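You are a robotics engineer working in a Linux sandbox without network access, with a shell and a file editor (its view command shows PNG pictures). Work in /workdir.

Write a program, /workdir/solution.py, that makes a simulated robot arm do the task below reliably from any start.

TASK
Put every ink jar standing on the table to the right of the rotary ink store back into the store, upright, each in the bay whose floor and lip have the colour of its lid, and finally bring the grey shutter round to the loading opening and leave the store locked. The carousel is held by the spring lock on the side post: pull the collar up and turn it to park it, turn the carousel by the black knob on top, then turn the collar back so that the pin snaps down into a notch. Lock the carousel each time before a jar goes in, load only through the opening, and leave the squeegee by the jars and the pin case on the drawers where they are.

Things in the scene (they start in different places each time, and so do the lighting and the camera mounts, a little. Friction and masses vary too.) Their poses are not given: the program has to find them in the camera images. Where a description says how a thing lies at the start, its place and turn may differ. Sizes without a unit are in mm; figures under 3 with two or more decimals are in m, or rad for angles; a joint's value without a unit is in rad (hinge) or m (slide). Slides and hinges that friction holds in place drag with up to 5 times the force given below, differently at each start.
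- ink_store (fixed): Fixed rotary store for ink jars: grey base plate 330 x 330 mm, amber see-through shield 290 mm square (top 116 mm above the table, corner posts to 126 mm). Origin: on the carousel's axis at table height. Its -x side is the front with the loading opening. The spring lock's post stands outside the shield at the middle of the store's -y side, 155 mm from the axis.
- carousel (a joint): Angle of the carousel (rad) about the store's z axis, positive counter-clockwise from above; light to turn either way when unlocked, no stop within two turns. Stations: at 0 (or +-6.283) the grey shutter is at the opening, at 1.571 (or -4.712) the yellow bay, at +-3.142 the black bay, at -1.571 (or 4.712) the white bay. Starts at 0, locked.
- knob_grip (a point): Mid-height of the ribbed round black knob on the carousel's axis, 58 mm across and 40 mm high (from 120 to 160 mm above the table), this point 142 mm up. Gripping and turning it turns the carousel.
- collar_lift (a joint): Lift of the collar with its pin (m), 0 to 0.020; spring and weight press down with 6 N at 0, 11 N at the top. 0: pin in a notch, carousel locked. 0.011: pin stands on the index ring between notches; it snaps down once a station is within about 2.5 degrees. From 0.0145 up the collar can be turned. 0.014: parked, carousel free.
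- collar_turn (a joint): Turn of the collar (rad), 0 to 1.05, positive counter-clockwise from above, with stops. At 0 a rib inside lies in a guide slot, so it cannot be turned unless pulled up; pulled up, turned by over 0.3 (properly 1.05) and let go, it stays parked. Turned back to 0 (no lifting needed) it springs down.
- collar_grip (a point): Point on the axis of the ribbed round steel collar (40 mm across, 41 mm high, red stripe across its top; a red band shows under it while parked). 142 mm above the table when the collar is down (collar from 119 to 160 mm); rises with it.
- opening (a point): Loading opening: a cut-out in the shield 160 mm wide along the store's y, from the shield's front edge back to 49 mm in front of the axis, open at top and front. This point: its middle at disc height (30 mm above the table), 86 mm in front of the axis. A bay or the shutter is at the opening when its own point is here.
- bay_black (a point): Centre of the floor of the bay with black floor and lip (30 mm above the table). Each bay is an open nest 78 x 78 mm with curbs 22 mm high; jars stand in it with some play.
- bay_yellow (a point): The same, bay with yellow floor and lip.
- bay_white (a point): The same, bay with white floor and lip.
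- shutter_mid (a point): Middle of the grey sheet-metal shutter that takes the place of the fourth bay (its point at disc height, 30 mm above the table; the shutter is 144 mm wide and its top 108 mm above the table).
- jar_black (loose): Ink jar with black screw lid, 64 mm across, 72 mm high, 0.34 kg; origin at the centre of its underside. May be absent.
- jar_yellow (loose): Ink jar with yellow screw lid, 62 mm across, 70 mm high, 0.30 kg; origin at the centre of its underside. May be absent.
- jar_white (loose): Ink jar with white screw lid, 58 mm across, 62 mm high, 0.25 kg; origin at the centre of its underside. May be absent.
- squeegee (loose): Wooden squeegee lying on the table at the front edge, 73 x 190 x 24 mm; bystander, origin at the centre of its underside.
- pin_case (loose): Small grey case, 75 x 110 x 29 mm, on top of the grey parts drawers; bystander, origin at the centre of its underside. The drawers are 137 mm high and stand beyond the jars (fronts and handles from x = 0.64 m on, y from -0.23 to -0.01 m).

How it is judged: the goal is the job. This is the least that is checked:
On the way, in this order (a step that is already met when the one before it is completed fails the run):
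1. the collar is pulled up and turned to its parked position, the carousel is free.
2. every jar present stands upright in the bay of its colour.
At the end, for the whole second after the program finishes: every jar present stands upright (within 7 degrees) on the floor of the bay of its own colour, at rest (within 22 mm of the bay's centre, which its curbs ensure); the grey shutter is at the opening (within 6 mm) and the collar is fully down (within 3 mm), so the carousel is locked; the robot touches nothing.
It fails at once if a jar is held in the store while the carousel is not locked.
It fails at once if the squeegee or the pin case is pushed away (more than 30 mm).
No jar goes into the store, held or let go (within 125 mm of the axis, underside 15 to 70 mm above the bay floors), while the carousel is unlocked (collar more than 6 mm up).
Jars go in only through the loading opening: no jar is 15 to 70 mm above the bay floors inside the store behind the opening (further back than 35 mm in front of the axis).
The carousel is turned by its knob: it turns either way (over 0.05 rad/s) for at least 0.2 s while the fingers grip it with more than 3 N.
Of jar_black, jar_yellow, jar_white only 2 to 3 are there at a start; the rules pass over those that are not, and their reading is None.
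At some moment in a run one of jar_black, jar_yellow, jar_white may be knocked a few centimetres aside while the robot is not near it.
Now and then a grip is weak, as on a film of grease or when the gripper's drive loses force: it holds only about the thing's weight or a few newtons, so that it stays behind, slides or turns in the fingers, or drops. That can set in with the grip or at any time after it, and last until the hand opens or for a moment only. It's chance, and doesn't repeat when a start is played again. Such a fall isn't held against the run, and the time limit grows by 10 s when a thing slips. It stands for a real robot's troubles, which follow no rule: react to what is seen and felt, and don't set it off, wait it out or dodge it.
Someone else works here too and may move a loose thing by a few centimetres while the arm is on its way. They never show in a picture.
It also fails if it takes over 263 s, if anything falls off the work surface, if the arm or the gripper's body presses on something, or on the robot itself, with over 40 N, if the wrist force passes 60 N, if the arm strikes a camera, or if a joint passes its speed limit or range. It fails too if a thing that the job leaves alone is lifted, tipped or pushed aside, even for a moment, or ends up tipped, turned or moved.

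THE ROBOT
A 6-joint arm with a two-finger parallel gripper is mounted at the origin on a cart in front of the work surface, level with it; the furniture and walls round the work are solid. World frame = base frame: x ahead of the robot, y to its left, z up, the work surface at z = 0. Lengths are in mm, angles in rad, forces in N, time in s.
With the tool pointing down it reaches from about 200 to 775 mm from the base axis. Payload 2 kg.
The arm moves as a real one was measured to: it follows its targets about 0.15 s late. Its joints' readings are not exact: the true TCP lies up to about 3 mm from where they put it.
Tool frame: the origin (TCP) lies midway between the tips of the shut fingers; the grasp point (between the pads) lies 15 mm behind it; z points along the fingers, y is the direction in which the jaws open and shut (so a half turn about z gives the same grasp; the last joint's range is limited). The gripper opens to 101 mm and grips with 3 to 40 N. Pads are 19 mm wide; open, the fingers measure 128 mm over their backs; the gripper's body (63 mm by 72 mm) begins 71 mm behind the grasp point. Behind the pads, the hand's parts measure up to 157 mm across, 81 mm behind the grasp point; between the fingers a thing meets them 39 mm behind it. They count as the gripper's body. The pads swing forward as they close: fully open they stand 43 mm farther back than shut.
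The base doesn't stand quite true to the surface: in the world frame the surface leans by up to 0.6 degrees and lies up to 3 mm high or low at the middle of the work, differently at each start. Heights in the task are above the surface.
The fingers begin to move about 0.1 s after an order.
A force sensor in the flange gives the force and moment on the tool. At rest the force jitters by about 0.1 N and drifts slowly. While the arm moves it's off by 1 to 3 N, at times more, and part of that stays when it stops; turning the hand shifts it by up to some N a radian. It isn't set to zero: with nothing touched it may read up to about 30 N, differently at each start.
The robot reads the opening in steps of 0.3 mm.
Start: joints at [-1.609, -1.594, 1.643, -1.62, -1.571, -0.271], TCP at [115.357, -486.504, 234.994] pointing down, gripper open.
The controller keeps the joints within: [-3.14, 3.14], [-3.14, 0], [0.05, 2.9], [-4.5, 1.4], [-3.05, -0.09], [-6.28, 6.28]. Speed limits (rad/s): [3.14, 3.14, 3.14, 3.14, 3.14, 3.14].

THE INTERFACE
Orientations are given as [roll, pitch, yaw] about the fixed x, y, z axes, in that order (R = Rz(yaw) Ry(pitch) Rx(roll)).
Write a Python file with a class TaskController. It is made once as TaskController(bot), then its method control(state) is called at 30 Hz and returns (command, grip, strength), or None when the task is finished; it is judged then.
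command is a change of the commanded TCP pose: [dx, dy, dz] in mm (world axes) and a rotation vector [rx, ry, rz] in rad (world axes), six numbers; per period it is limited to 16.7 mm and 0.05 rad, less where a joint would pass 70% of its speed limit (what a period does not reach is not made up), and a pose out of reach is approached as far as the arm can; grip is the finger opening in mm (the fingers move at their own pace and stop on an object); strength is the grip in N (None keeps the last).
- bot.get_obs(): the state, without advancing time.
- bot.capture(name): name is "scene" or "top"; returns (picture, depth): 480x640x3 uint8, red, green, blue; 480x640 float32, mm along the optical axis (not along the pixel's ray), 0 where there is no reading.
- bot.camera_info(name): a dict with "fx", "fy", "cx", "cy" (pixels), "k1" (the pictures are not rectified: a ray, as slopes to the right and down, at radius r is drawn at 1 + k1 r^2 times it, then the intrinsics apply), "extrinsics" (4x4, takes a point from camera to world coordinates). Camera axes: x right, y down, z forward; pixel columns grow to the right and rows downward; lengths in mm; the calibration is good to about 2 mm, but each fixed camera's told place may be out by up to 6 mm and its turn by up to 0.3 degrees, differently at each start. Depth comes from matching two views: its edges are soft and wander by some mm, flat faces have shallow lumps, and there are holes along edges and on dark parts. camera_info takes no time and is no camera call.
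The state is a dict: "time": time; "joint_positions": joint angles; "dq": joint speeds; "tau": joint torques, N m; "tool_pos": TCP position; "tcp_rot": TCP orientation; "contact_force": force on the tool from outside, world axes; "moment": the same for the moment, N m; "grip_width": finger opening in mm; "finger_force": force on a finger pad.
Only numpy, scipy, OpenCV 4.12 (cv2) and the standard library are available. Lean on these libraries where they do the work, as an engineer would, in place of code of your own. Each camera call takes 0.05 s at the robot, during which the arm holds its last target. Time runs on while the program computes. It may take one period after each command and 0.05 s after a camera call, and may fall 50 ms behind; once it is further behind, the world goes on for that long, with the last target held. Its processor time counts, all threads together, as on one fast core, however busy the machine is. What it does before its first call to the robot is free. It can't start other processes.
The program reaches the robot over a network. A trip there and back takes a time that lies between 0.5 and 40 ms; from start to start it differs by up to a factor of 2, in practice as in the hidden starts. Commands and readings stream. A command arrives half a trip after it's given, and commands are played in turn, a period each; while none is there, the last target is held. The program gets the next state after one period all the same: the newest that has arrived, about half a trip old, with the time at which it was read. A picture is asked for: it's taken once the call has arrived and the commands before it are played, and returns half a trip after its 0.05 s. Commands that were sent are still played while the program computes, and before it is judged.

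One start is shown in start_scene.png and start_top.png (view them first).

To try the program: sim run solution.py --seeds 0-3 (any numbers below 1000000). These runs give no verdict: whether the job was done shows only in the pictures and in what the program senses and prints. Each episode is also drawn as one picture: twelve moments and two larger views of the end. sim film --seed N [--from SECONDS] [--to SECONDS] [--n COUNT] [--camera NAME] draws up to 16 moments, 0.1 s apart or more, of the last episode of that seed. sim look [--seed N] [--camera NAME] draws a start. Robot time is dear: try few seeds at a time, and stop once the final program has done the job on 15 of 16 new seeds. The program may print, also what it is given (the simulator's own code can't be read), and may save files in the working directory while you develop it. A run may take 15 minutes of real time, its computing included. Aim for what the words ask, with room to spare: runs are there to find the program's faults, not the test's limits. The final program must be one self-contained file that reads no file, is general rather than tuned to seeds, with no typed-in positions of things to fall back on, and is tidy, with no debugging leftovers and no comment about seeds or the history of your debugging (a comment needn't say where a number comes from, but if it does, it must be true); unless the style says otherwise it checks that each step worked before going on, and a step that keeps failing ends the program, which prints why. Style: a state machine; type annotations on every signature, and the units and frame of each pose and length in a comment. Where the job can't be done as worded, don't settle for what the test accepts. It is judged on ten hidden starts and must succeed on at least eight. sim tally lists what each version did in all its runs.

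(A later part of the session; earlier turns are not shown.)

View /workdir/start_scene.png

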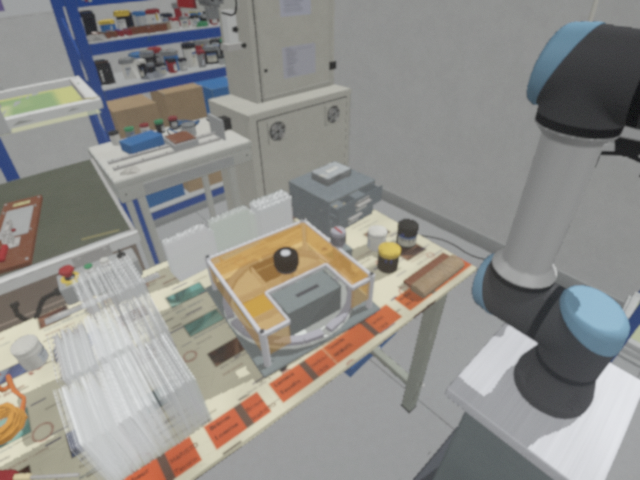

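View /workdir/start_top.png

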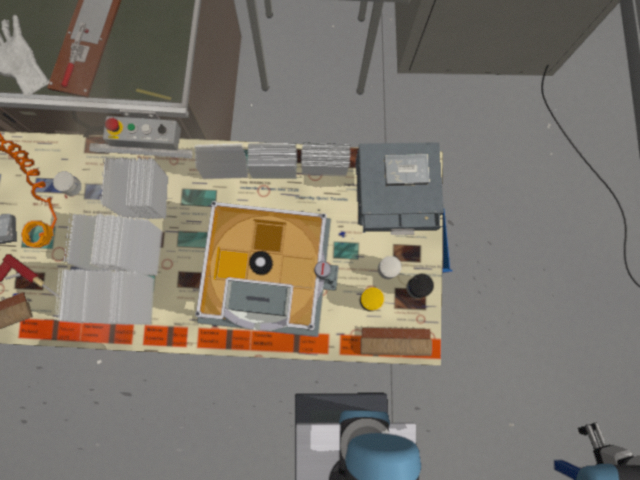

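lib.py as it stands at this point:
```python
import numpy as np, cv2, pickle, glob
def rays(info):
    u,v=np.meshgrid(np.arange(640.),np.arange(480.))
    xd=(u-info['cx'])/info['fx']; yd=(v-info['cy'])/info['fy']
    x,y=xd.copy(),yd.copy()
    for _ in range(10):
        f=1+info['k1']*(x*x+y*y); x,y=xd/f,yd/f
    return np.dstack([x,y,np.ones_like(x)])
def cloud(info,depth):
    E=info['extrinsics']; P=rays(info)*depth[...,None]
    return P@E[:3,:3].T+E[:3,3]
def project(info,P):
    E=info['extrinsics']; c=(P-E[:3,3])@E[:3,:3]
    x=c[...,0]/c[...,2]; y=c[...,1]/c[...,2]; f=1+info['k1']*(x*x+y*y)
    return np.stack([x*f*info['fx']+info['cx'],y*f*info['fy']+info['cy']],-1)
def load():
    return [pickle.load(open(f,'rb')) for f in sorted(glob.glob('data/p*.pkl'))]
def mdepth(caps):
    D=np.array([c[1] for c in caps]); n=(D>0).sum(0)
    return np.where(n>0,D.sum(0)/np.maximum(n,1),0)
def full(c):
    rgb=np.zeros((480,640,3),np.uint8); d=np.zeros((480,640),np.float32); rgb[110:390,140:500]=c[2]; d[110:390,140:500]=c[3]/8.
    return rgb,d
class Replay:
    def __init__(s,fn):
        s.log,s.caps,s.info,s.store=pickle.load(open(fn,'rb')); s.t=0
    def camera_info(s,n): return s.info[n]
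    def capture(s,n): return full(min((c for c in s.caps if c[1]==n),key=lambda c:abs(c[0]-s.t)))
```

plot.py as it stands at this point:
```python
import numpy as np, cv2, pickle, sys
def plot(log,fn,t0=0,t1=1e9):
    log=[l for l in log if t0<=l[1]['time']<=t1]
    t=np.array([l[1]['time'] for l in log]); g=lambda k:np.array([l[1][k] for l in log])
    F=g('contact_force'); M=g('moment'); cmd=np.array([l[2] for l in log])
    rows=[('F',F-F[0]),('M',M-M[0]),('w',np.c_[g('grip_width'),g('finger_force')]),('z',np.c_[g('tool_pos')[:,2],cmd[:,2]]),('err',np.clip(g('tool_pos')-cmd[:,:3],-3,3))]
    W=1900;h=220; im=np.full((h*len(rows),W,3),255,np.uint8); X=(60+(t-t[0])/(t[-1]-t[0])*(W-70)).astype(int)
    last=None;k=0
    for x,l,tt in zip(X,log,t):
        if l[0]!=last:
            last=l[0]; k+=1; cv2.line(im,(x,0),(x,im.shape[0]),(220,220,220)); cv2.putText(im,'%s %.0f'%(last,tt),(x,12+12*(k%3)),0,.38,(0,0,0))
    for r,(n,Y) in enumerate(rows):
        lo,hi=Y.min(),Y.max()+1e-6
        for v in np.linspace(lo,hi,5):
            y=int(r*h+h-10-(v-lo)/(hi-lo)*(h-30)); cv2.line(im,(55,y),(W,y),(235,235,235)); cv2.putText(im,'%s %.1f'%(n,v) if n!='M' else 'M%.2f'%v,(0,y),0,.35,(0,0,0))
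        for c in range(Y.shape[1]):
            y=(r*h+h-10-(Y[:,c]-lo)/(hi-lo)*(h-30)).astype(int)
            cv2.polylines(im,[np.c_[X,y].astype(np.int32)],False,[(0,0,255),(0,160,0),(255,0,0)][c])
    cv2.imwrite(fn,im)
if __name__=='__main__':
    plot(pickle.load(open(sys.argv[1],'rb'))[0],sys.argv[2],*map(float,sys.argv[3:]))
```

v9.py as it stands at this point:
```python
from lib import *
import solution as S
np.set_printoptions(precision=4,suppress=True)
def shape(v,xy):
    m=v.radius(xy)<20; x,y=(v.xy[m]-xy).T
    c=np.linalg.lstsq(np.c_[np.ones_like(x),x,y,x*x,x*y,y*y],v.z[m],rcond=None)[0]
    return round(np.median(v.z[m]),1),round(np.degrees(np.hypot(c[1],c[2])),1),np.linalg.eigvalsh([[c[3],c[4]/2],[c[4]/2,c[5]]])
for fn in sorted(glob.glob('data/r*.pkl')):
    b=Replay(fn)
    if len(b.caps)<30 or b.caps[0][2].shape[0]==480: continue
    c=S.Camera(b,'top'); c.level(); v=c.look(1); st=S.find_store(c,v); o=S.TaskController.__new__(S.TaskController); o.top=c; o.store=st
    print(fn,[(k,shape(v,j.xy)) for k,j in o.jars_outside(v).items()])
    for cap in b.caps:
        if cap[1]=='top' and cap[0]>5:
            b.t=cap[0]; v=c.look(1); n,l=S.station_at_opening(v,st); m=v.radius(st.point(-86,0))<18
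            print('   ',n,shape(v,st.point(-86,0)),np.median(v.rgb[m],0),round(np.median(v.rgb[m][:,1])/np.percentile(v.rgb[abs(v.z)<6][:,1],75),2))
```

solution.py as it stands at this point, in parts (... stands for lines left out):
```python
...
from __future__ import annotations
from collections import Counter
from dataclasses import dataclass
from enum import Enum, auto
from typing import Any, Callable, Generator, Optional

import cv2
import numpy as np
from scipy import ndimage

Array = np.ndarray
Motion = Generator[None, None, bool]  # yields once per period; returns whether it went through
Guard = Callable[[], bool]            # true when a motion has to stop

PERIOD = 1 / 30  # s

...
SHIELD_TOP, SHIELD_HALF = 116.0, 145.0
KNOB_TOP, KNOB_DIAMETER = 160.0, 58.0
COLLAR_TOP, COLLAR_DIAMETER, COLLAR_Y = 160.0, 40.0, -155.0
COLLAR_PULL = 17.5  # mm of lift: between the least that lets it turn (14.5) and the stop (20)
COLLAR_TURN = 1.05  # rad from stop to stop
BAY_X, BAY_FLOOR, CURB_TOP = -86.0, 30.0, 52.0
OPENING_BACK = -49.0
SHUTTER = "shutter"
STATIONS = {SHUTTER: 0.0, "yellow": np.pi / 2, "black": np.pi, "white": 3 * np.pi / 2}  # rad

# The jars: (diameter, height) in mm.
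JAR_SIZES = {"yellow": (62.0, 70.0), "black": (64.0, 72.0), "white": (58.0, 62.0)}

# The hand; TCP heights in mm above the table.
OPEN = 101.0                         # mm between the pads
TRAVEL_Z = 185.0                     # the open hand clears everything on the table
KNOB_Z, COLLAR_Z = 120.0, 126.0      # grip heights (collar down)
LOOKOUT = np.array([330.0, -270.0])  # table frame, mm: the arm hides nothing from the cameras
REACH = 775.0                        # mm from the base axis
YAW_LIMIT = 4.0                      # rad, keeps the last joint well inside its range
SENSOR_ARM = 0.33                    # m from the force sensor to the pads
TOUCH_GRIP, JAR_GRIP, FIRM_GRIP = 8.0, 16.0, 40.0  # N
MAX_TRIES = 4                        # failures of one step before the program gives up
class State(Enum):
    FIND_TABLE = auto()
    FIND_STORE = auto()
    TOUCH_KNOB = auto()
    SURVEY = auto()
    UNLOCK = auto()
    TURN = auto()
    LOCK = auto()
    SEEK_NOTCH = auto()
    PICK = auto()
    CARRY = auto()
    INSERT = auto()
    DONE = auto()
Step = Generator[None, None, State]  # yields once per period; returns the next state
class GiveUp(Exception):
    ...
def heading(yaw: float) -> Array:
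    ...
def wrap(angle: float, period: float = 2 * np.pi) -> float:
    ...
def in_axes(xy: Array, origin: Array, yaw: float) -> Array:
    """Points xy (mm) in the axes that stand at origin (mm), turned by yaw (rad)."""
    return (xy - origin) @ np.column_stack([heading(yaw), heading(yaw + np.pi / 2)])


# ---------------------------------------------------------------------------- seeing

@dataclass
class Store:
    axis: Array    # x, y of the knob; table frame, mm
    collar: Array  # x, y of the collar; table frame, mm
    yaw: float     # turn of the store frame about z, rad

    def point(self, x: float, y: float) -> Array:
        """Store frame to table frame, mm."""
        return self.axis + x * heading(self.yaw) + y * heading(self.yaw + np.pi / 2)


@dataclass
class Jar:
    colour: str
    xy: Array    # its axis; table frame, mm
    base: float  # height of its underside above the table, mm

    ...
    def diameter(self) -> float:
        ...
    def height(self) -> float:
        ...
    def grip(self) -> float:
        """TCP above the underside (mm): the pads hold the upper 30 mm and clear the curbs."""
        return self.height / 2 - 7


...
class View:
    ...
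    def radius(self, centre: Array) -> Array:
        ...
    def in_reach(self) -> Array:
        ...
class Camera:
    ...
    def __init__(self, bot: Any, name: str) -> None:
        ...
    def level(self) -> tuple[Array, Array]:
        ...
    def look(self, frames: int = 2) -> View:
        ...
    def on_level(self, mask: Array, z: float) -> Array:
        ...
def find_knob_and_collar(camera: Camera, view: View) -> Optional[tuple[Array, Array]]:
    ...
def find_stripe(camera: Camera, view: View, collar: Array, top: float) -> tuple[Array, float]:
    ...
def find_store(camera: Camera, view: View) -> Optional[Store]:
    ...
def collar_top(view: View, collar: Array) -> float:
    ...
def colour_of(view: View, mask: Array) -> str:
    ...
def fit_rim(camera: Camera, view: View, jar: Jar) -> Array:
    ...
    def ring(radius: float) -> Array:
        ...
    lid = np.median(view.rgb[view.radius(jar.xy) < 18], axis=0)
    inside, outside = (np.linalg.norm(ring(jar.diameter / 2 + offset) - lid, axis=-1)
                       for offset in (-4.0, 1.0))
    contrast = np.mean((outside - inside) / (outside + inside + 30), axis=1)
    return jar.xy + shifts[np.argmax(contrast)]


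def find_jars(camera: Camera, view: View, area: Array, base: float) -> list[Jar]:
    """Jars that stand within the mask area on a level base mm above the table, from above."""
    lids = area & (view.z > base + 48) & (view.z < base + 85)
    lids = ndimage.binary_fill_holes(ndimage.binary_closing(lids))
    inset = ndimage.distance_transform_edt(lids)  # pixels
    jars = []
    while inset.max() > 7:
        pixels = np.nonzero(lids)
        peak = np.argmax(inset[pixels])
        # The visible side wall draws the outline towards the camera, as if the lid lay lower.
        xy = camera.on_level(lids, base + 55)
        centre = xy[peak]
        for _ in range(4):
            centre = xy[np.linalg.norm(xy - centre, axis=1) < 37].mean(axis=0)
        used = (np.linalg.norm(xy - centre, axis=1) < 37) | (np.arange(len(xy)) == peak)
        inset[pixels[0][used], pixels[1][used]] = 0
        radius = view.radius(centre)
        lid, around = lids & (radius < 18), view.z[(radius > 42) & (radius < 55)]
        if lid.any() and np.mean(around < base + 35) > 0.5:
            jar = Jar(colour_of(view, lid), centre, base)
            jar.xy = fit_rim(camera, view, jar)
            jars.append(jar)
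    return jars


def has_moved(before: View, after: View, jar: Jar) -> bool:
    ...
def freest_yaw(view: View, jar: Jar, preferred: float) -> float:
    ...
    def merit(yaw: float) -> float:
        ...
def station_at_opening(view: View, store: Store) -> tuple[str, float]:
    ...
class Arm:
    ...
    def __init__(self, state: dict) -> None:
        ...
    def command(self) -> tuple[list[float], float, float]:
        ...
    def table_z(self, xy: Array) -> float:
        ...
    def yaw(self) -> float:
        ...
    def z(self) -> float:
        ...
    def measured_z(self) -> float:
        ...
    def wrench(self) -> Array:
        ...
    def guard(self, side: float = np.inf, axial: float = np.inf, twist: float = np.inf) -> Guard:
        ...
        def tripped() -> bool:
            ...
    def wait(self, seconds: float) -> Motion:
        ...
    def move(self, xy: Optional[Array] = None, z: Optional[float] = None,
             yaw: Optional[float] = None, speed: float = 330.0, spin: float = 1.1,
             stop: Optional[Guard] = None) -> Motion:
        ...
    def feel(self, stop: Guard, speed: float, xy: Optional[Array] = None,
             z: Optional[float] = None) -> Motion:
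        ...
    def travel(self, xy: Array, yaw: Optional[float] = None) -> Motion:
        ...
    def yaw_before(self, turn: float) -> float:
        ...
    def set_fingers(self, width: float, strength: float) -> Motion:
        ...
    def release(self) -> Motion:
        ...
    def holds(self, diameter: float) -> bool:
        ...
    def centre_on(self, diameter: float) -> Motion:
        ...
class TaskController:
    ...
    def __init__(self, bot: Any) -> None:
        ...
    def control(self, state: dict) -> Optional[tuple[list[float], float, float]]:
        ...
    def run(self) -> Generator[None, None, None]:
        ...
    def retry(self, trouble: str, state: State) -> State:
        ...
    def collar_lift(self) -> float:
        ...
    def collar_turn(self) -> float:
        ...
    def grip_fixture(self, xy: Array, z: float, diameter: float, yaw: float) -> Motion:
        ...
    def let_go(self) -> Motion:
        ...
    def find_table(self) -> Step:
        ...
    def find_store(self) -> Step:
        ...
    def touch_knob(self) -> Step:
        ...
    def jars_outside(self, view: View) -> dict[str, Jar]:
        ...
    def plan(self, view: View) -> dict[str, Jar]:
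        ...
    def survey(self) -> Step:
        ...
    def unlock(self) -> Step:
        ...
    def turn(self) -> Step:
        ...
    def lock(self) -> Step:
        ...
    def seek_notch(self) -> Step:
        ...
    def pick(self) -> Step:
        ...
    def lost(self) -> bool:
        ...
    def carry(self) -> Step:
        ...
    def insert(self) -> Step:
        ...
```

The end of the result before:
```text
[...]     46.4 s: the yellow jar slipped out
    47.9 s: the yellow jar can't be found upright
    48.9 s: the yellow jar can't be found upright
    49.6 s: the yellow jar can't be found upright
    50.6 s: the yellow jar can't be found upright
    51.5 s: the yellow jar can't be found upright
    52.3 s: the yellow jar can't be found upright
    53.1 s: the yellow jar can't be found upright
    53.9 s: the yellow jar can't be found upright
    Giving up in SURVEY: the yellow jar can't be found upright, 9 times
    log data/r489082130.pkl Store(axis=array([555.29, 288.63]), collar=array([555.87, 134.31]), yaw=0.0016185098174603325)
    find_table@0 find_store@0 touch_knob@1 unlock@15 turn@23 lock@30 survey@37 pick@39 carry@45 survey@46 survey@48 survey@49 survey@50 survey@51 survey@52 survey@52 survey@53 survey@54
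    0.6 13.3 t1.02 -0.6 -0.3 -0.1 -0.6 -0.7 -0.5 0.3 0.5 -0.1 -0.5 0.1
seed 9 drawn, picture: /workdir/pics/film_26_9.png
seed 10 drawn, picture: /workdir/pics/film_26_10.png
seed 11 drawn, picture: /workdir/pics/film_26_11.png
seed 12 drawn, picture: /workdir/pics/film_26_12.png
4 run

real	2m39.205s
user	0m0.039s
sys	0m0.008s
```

```bash
cd /workdir; cat > v10.py <<'E'
from lib import *
import sys
T=[]
for f in sys.argv[1:]:
    b=Replay(f); b.t=1e9
    t=b.capture('top'); s=b.capture('scene'); P=cloud(b.info['top'],t[1])
    z=cv2.applyColorMap(np.clip((P[...,2]+10)/130*255,0,255).astype(np.uint8),cv2.COLORMAP_TURBO); sl=np.s_[215:365,300:460]
    T.append(np.vstack([cv2.resize(x,None,fx=3,fy=3,interpolation=cv2.INTER_CUBIC) for x in(t[0][sl][...,::-1],z[sl],s[0][190:310,310:470,::-1])]))
cv2.imwrite('o1.png',np.hstack(T))
E
python3 v10.py data/r489107600.pkl data/r492616208.pkl data/r488943582.pkl data/r489082130.pkl; sim film --seed 12 --from 44.8 --to 46.3 --n 16; python3 plot.py data/r489082130.pkl o2.png 43 48
```

View /workdir/o1.png

View /workdir/o2.png

```text
picture: /workdir/pics/part_0_12.png
```

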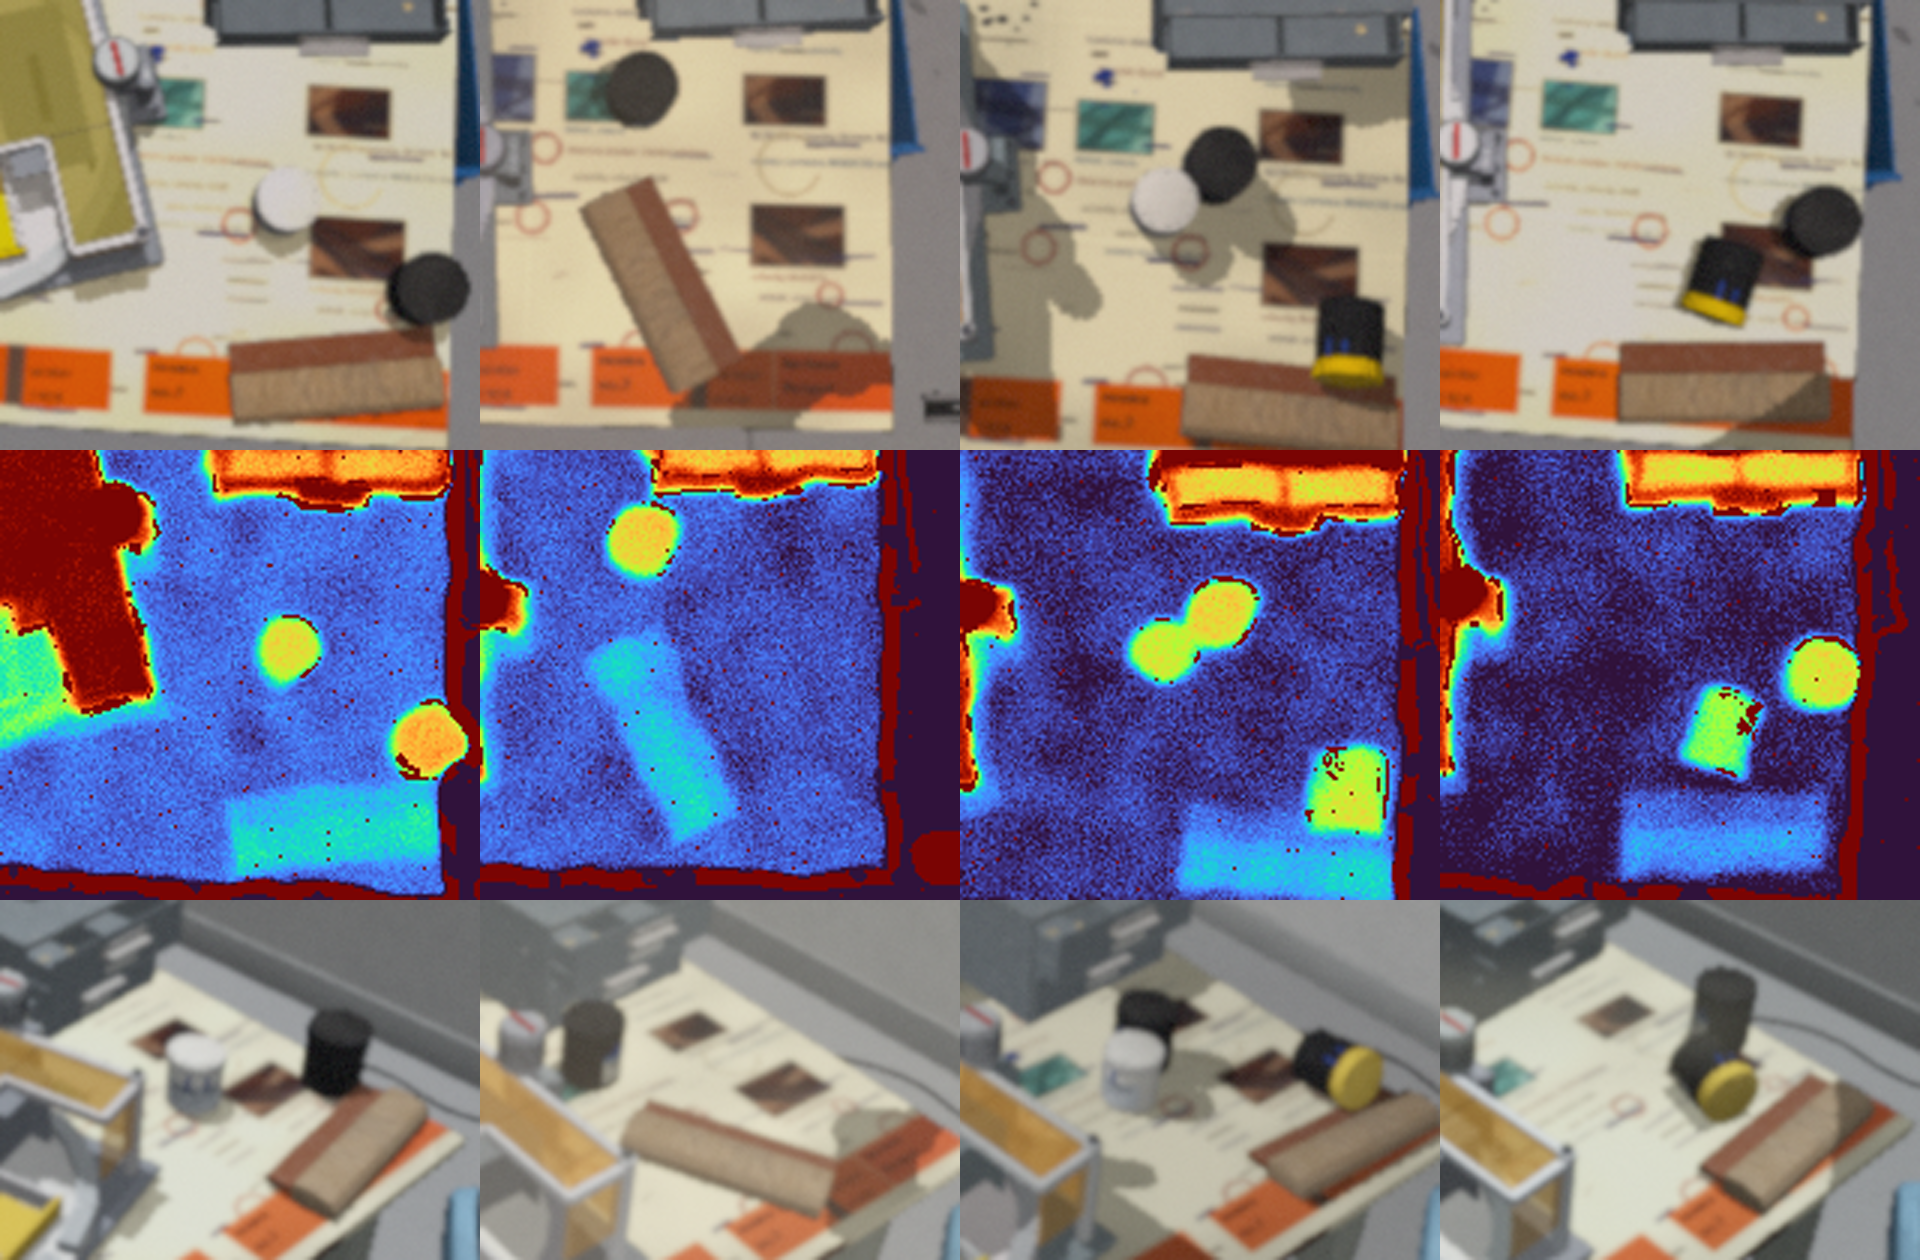

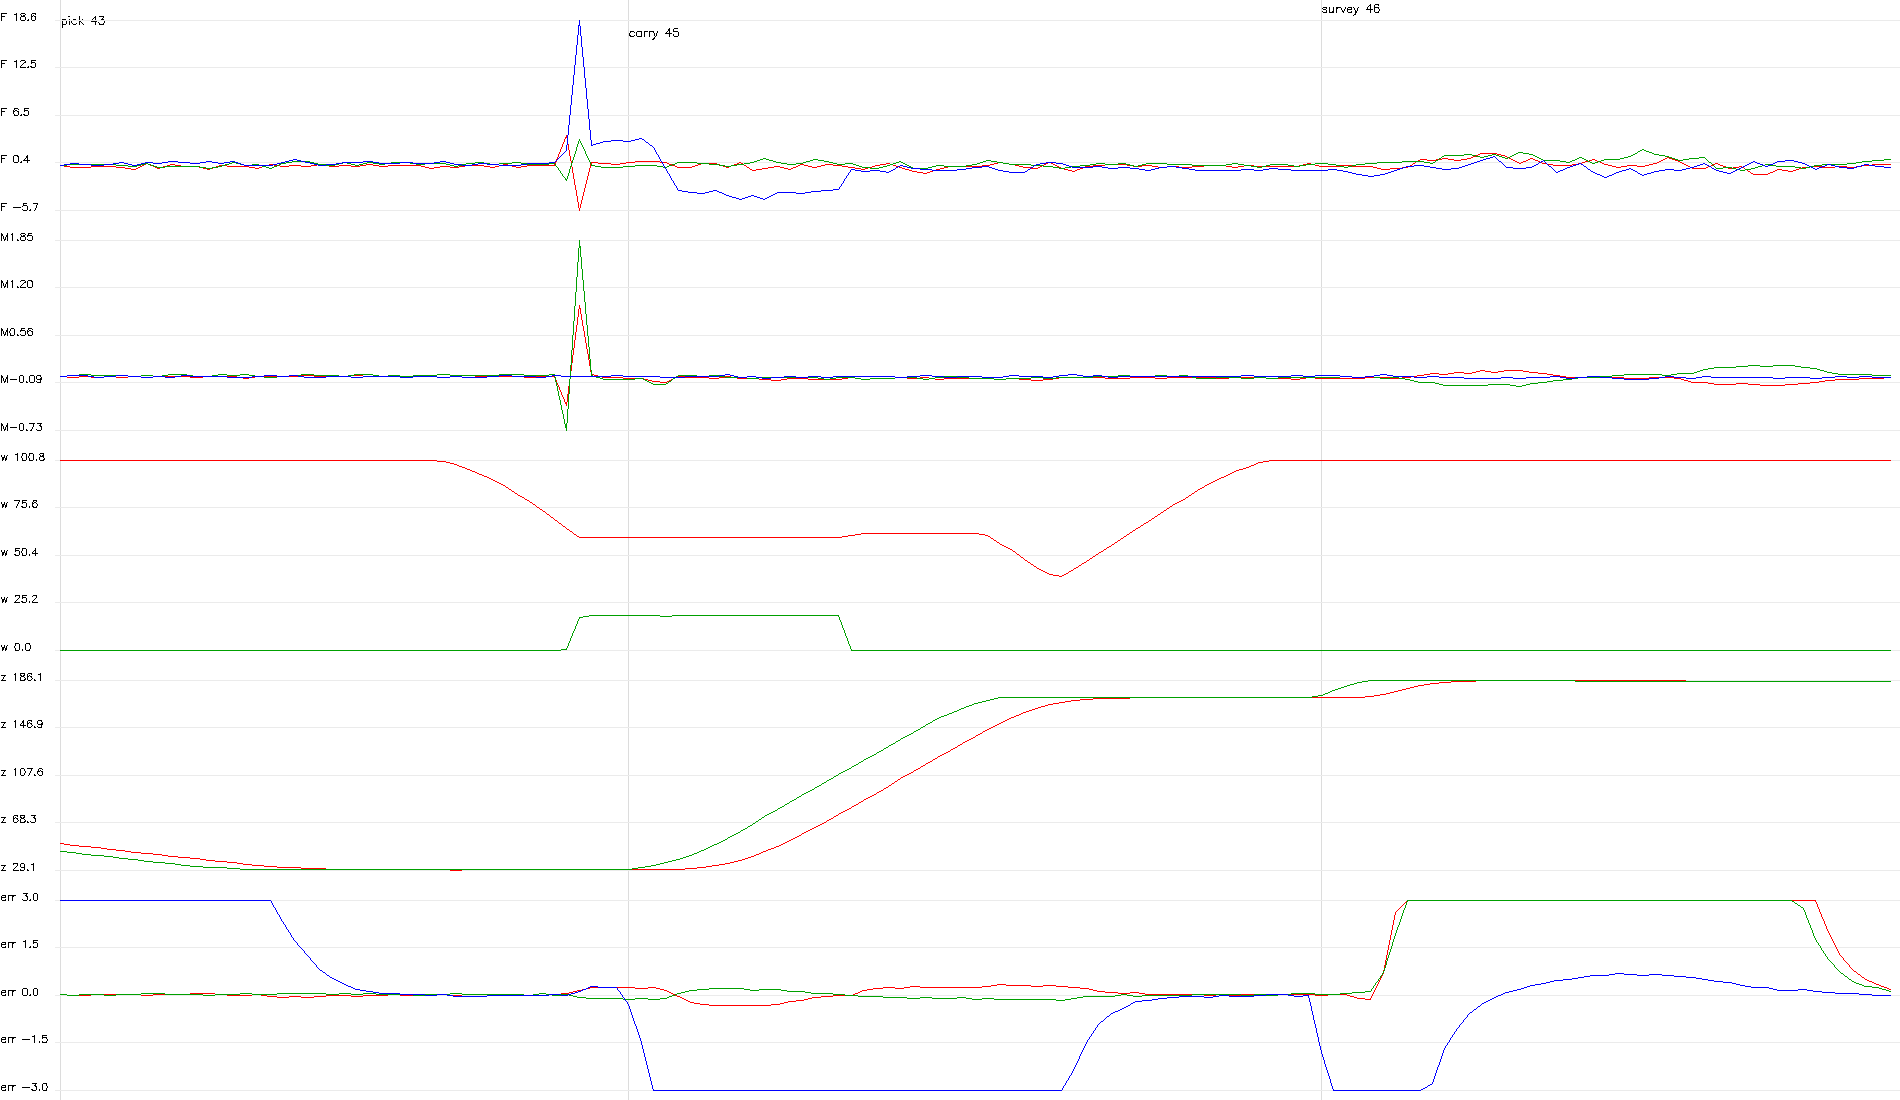

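```bash
cd /workdir; python3 -c "
import cv2,numpy as np
im=cv2.imread('pics/part_0_12.png'); print(im.shape); h,w=im.shape[0]//4,im.shape[1]//4
T=[cv2.resize(im[r*h+int(h*.3):r*h+int(h*.65),c*w+int(w*.5):c*w+int(w*.76)],(440,440),interpolation=cv2.INTER_CUBIC) for r in range(4) for c in range(4)]
cv2.imwrite('o1.png',np.vstack([np.hstack(T[i:i+4]) for i in range(0,16,4)]))"
```

View /workdir/o1.png

```text
(900, 1200, 3)
```

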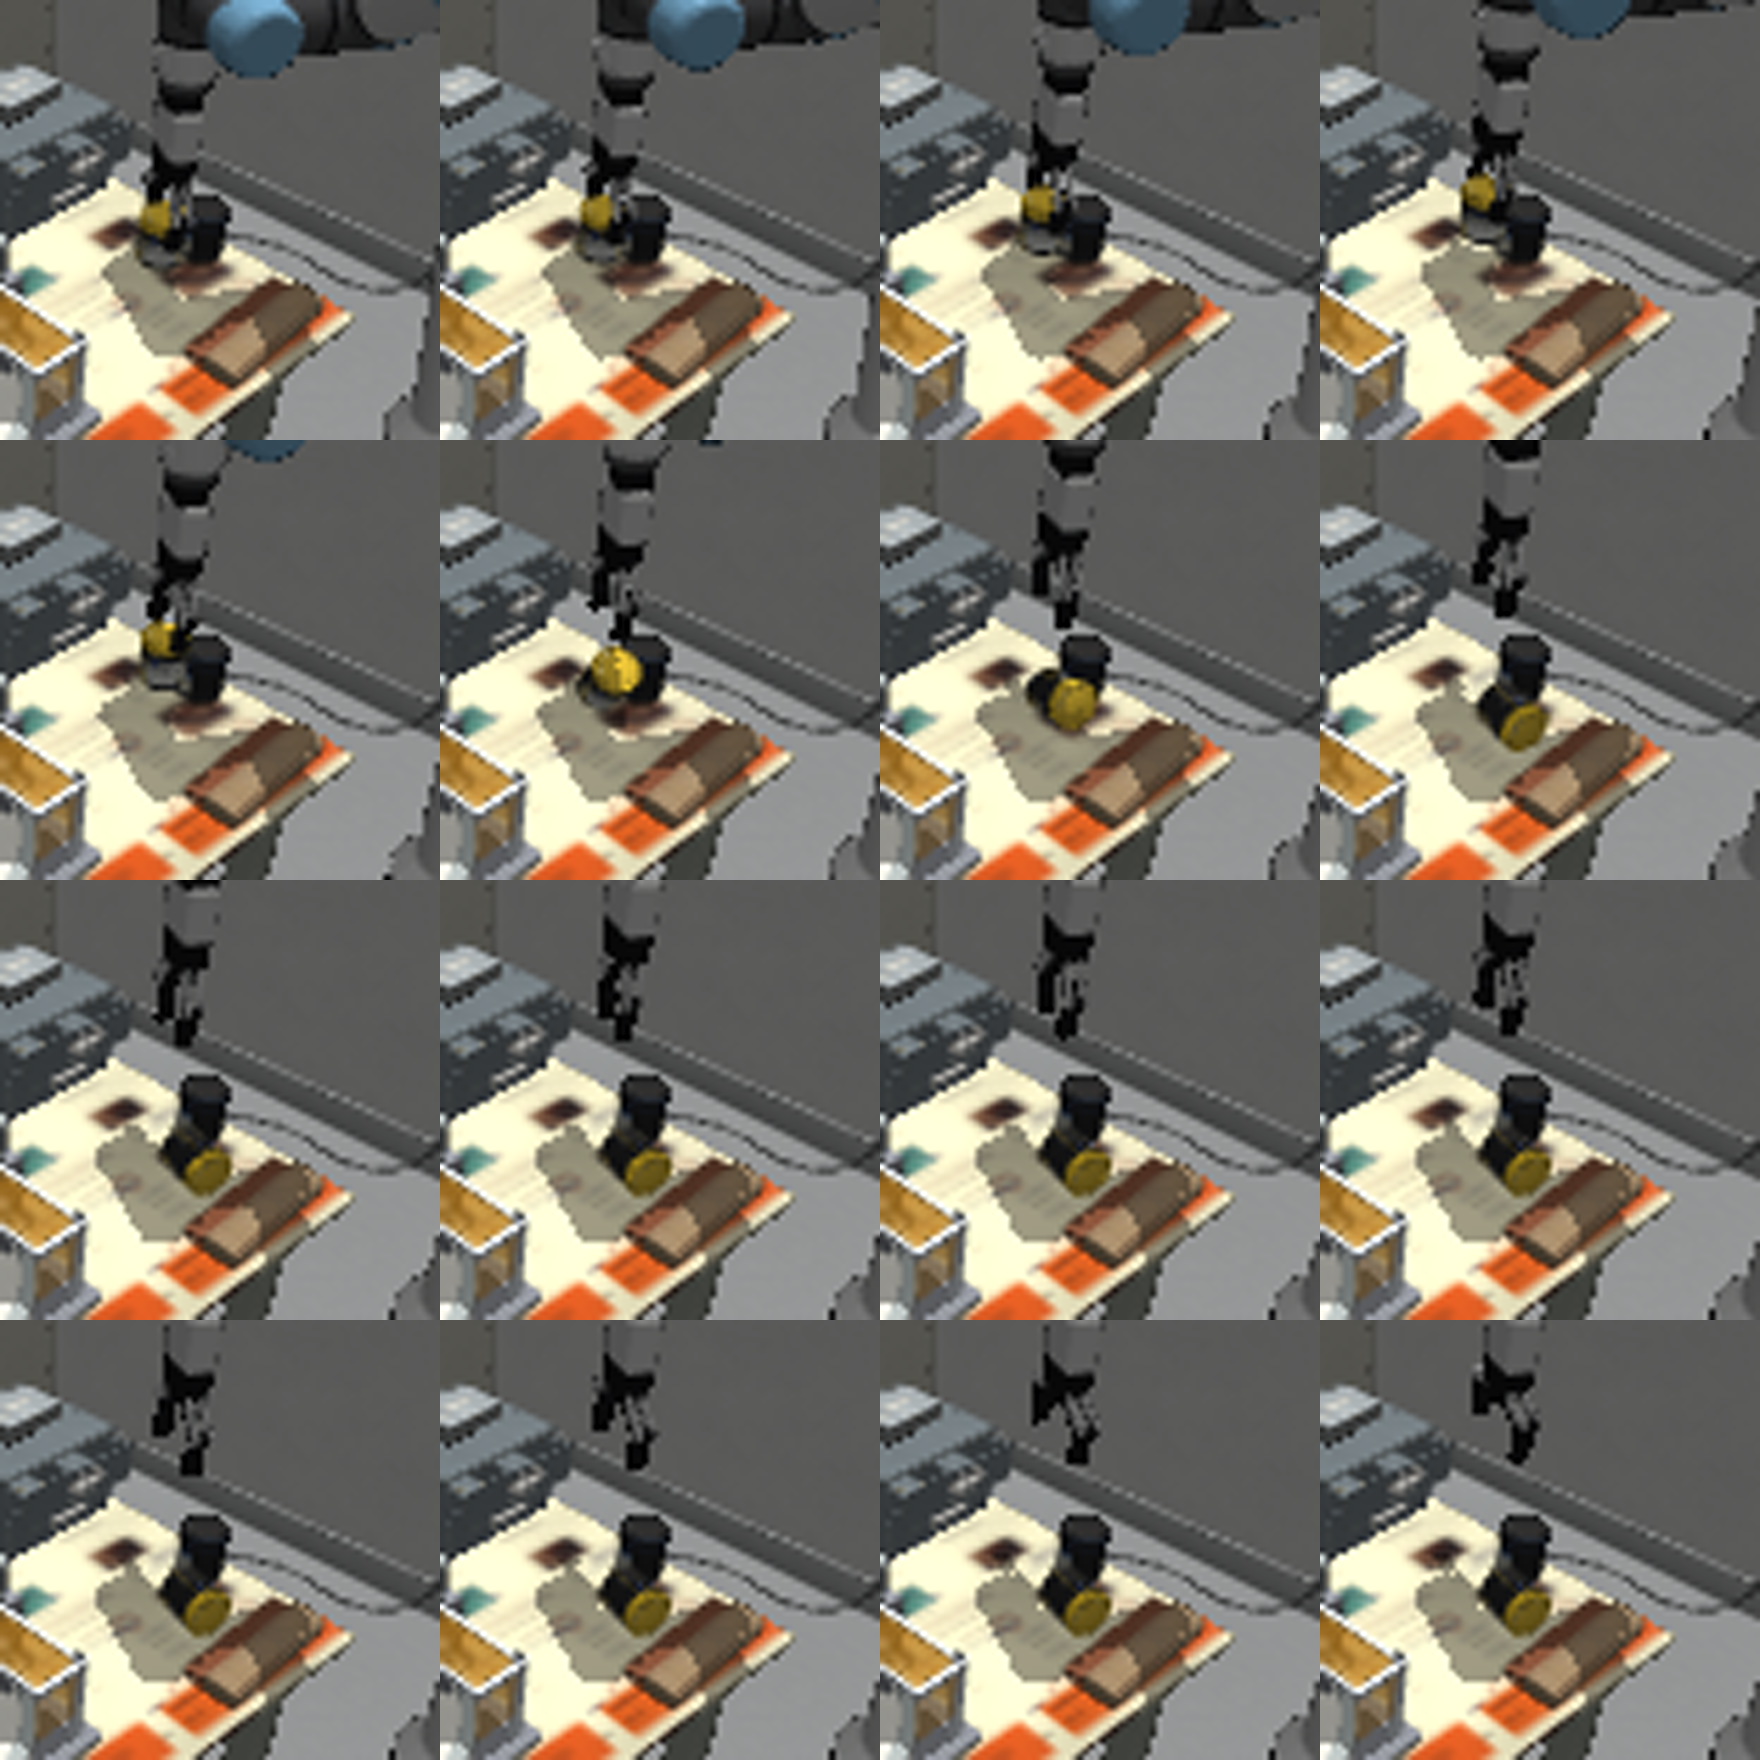

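```bash
cd /workdir; python3 - <<'E'
s=open('solution.py').read()
def rep(a,b):
    global s
    assert s.count(a)==1,a
    s=s.replace(a,b)
rep("from scipy import ndimage\n","from scipy import ndimage, optimize\nfrom scipy.spatial.transform import Rotation\n")
rep('''    xy: Array    # its axis; table frame, mm
    base: float  # height of its underside above the table, mm
''','''    xy: Array    # its middle; table frame, mm
    base: float  # height of what it rests on above the table, mm
    lying: Optional[float] = None  # if on its side: direction from foot to lid; table frame, rad
''')
rep('''        """TCP above the underside (mm): the pads hold the upper 30 mm and clear the curbs."""
        return self.height / 2 - 7
''','''        """TCP height over the base for gripping it, mm.

        Standing, the pads hold the upper 30 mm and stay clear of a bay's curbs. Lying, they
        reach as far below its axis as the palm allows.
        """
        return self.height / 2 - 7 if self.lying is None else self.diameter - PALM + 4
''')
rep("TRAVEL_Z = 185.0 ","PALM = 54.0                          # mm behind the TCP\nTRAVEL_Z = 185.0 ")
rep('''def find_jars(camera: Camera, view: View, area: Array, base: float) -> list[Jar]:
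    """Jars that stand within the mask area on a level base mm above the table, from above."""
    lids = area & (view.z > base + 48)''','''def fit_cylinder(points: Array, jar: Jar) -> tuple[float, Jar]:
    """Fit the jar, standing or lying, to points (table frame, mm): the misfit and the jar."""
    standing = jar.lying is None

    def distances(pose: Array) -> Array:
        axis = np.array([0, 0, 1.0]) if standing else np.append(heading(pose[2]), 0)
        offsets = points - [*pose[:2], jar.base + (jar.height if standing else jar.diameter) / 2]
        along = np.abs(offsets @ axis) - jar.height / 2
        across = np.linalg.norm(np.cross(offsets, axis), axis=1) - jar.diameter / 2
        return (np.hypot(np.maximum(along, 0), np.maximum(across, 0))
                + np.minimum(np.maximum(along, across), 0))

    start = jar.xy if standing else np.append(jar.xy, jar.lying)
    fit = optimize.least_squares(distances, start, loss="cauchy", f_scale=3, max_nfev=15)
    return fit.cost, Jar(jar.colour, fit.x[:2], jar.base, None if standing else fit.x[2])


def as_lying(view: View, jar: Jar, colour: str) -> Optional[Jar]:
    """The jar of this colour on its side, if that fits the view better than the standing jar."""
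    mask = (view.radius(jar.xy) < 50) & (view.z > jar.base + 30) & (view.z < jar.base + 80)
    points = np.column_stack([view.xy[mask], view.z[mask]])
    misfit, best = min((fit_cylinder(points, Jar(colour, jar.xy, jar.base, direction))
                        for direction in np.arange(4) * np.pi / 4), key=lambda fit: fit[0])
    print("misfit", misfit, fit_cylinder(points, jar)[0])
    if misfit > fit_cylinder(points, jar)[0]:
        return None
    along, across = in_axes(points[:, :2], best.xy, best.lying).T
    likeness = view.rgb[mask] @ np.array(LID_WEIGHTS[colour])
    ahead, behind = (likeness[(np.abs(side * along - 24) < 10) & (np.abs(across) < 24)].mean()
                     for side in (1, -1))
    best.lying = wrap(best.lying + (0 if ahead > behind else np.pi))
    return best


def find_jars(camera: Camera, view: View, area: Array, base: float) -> list[Jar]:
    """Jars within the mask area on a level base mm above the table, taken to be standing."""
    lids = area & (view.z > base + 45)''')
rep('''"white": (58.0, 62.0)}
''','''"white": (58.0, 62.0)}
# Weights of red, green and blue by which a jar's lid scores higher than its foot.
LID_WEIGHTS = {"yellow": (1, 1, -2), "black": (-1, -1, -1), "white": (1, 1, 1)}
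''')
open('solution.py','w').write(s)
E
cat > v11.py <<'E'
from lib import *
import solution as S,time
np.set_printoptions(precision=1,suppress=True)
for fn in sorted(glob.glob('data/r*.pkl')):
    b=Replay(fn)
    if len(b.caps)<10 or b.caps[0][2].shape[0]==480: continue
    c=S.Camera(b,'top'); c.level(); v=c.look(1); st=S.find_store(c,v)
    if fn[6:9] in('488','489'): b.t=1e9; v=c.look(1)
    y=S.in_axes(v.xy,st.axis,st.yaw)[...,1]
    print(fn)
    for j in S.find_jars(c,v,v.in_reach()&(y<-145),0.):
        for col in {j.colour,'yellow'}:
            print('  ',j.colour,j.xy,col,end=' '); t=time.time(); r=S.as_lying(v,j,col)
            if r: print('        LYING',r,time.time()-t)
    w=np.array([l[1]['grip_width'] for l in b.log if l[0]=='insert']); print(np.unique(w.round(),return_counts=True)[0][np.unique(w.round(),return_counts=True)[1]>50])
E
python3 v11.py
```

```text
data/r13036822.pkl
   black [ 439.6 -197.2] yellow misfit 4649.011050442886 1229.6640641867189
   black [ 439.6 -197.2] black misfit 4139.179807613818 1229.6640641867189
   yellow [ 532.8 -154.7] yellow misfit 3096.00242917966 1409.809767983543
   white [445.5  17.9] white misfit 1305.0454276356236 1245.157186027434
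   white [445.5  17.9] yellow misfit 1036.5008291432966 1245.157186027434
        LYING Jar(colour='yellow', xy=array([458.5,  19. ]), base=0.0, lying=np.float64(-2.77784231590938)) 0.03561067581176758
[56. 59. 62.]
data/r134732062.pkl
   black [518.5  -1.6] yellow misfit 3461.3157952068386 1739.0628665975557
   black [518.5  -1.6] black misfit 2875.1212130139165 1739.0628665975557
   yellow [594.1 -71.4] yellow misfit 3717.7177996552036 1275.8290845591814
   white [ 529.6 -172.9] white misfit 2657.3804172948785 1031.4551874996282
   white [ 529.6 -172.9] yellow misfit 1690.6958159863023 1031.4551874996282
[56. 59. 62.]
data/r13893400.pkl
   black [556.6 -86.8] yellow misfit 4452.175790041324 1396.317843607731
   black [556.6 -86.8] black misfit 3820.6233923711725 1396.317843607731
   yellow [571.2  65.3] yellow misfit 3293.2594475688925 1521.4607387592353
   white [ 464. -126.] white misfit 2442.713069585331 1123.5125401734126
   white [ 464. -126.] yellow misfit 1710.1880218383023 1123.5125401734126
[56. 59. 62.]
data/r14789663.pkl
   black [433.8 -12.6] yellow misfit 4001.12285304656 1519.220793455471
   black [433.8 -12.6] black misfit 3366.1258293179144 1519.220793455471
   yellow [ 433.8 -198.4] yellow misfit 2951.0626930238363 1078.3194593097037
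   white [550.9 -82.3] white misfit 1622.2423130098568 987.0303902117528
   white [550.9 -82.3] yellow misfit 1101.0991990626342 987.0303902117528
[56. 59. 62.]
data/r488943582.pkl
   black [ 419.3 -174.1] yellow misfit 2624.284258143136 4062.229584545675
        LYING Jar(colour='yellow', xy=array([ 415.2, -178.8]), base=0.0, lying=np.float64(2.9119448907561685)) 0.054849863052368164
   black [ 419.3 -174.1] black misfit 2320.3227187568123 4062.229584545675
        LYING Jar(colour='black', xy=array([ 416.1, -178.5]), base=0.0, lying=np.float64(-0.11350931473357617)) 0.054889678955078125
   black [566.3 -66.3] yellow misfit 4632.636893442334 2241.4375261548307
   black [566.3 -66.3] black misfit 4059.39630039098 2241.4375261548307
   white [535.9 -17.6] white misfit 4516.04412043471 3122.260386519569
   white [535.9 -17.6] yellow misfit 3336.1841673894924 3122.260386519569
[]
data/r489082130.pkl
   black [ 508.8 -189.9] yellow misfit 4500.353461406078 1219.6194779013395
   black [ 508.8 -189.9] black misfit 3911.584516422263 1219.6194779013395
   black [461.3 -99.7] yellow misfit 1441.9394657557634 3860.7186852331192
        LYING Jar(colour='yellow', xy=array([ 459.1, -100.5]), base=0.0, lying=np.float64(2.868553458665877)) 0.03786730766296387
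   black [461.3 -99.7] black misfit 2002.1258881998838 3860.7186852331192
        LYING Jar(colour='black', xy=array([ 459.3, -106.2]), base=0.0, lying=np.float64(-0.2596795867903743)) 0.038201332092285156
[]
data/r489107600.pkl
   black [ 449.4 -204.5] yellow misfit 4008.7083466520667 1277.9178823182306
   black [ 449.4 -204.5] black misfit 3429.178598697253 1277.9178823182306
   white [529.6 -81.8] white misfit 1601.1039510002051 1061.5641707706368
   white [529.6 -81.8] yellow misfit 1164.2479577897925 1061.5641707706368
[]
data/r492616208.pkl
   black [574.8   0.5] yellow misfit 3905.1845283688226 1411.9838088658357
   black [574.8   0.5] black misfit 3475.914227849619 1411.9838088658357
   yellow [ 496.6 -104.5] yellow misfit 3121.054589820761 1326.1816508171814
[]
data/r544852537.pkl
   black [574.7   0.7] yellow misfit 4405.141962399504 1374.7676461674785
   black [574.7   0.7] black misfit 3905.5825183835154 1374.7676461674785
   yellow [ 496.4 -104.7] yellow misfit 2611.9710115348985 1654.4887003156596
[59. 62.]
data/r560812547.pkl
   yellow [537.3 -86.6] yellow misfit 3113.496704958716 1439.7293234027889
   white [ 451.1 -202.1] white misfit 1643.4224818059672 1018.1226242594818
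   white [ 451.1 -202.1] yellow misfit 1206.286856627376 1018.1226242594818
[56. 59.]
data/r671033052.pkl
   yellow [ 429.6 -185.2] yellow misfit 3961.3711769738447 1563.90070355521
   black [566.5 -65.9] yellow misfit 3462.49564545193 1454.180006366138
   black [566.5 -65.9] black misfit 2980.438771586979 1454.180006366138
   white [489.1 -30.6] white misfit 2208.778745394676 1059.3278112874068
   white [489.1 -30.6] yellow misfit 1522.0916456159594 1059.3278112874068
[56. 59. 61.]
/workdir/solution.py:313: RuntimeWarning: Mean of empty slice.
  ahead, behind = (likeness[(np.abs(side * along - 24) < 10) & (np.abs(across) < 24)].mean()
numpy/_core/_methods.py:144: RuntimeWarning: invalid value encountered in scalar divide
  ret = ret.dtype.type(ret / rcount)
```

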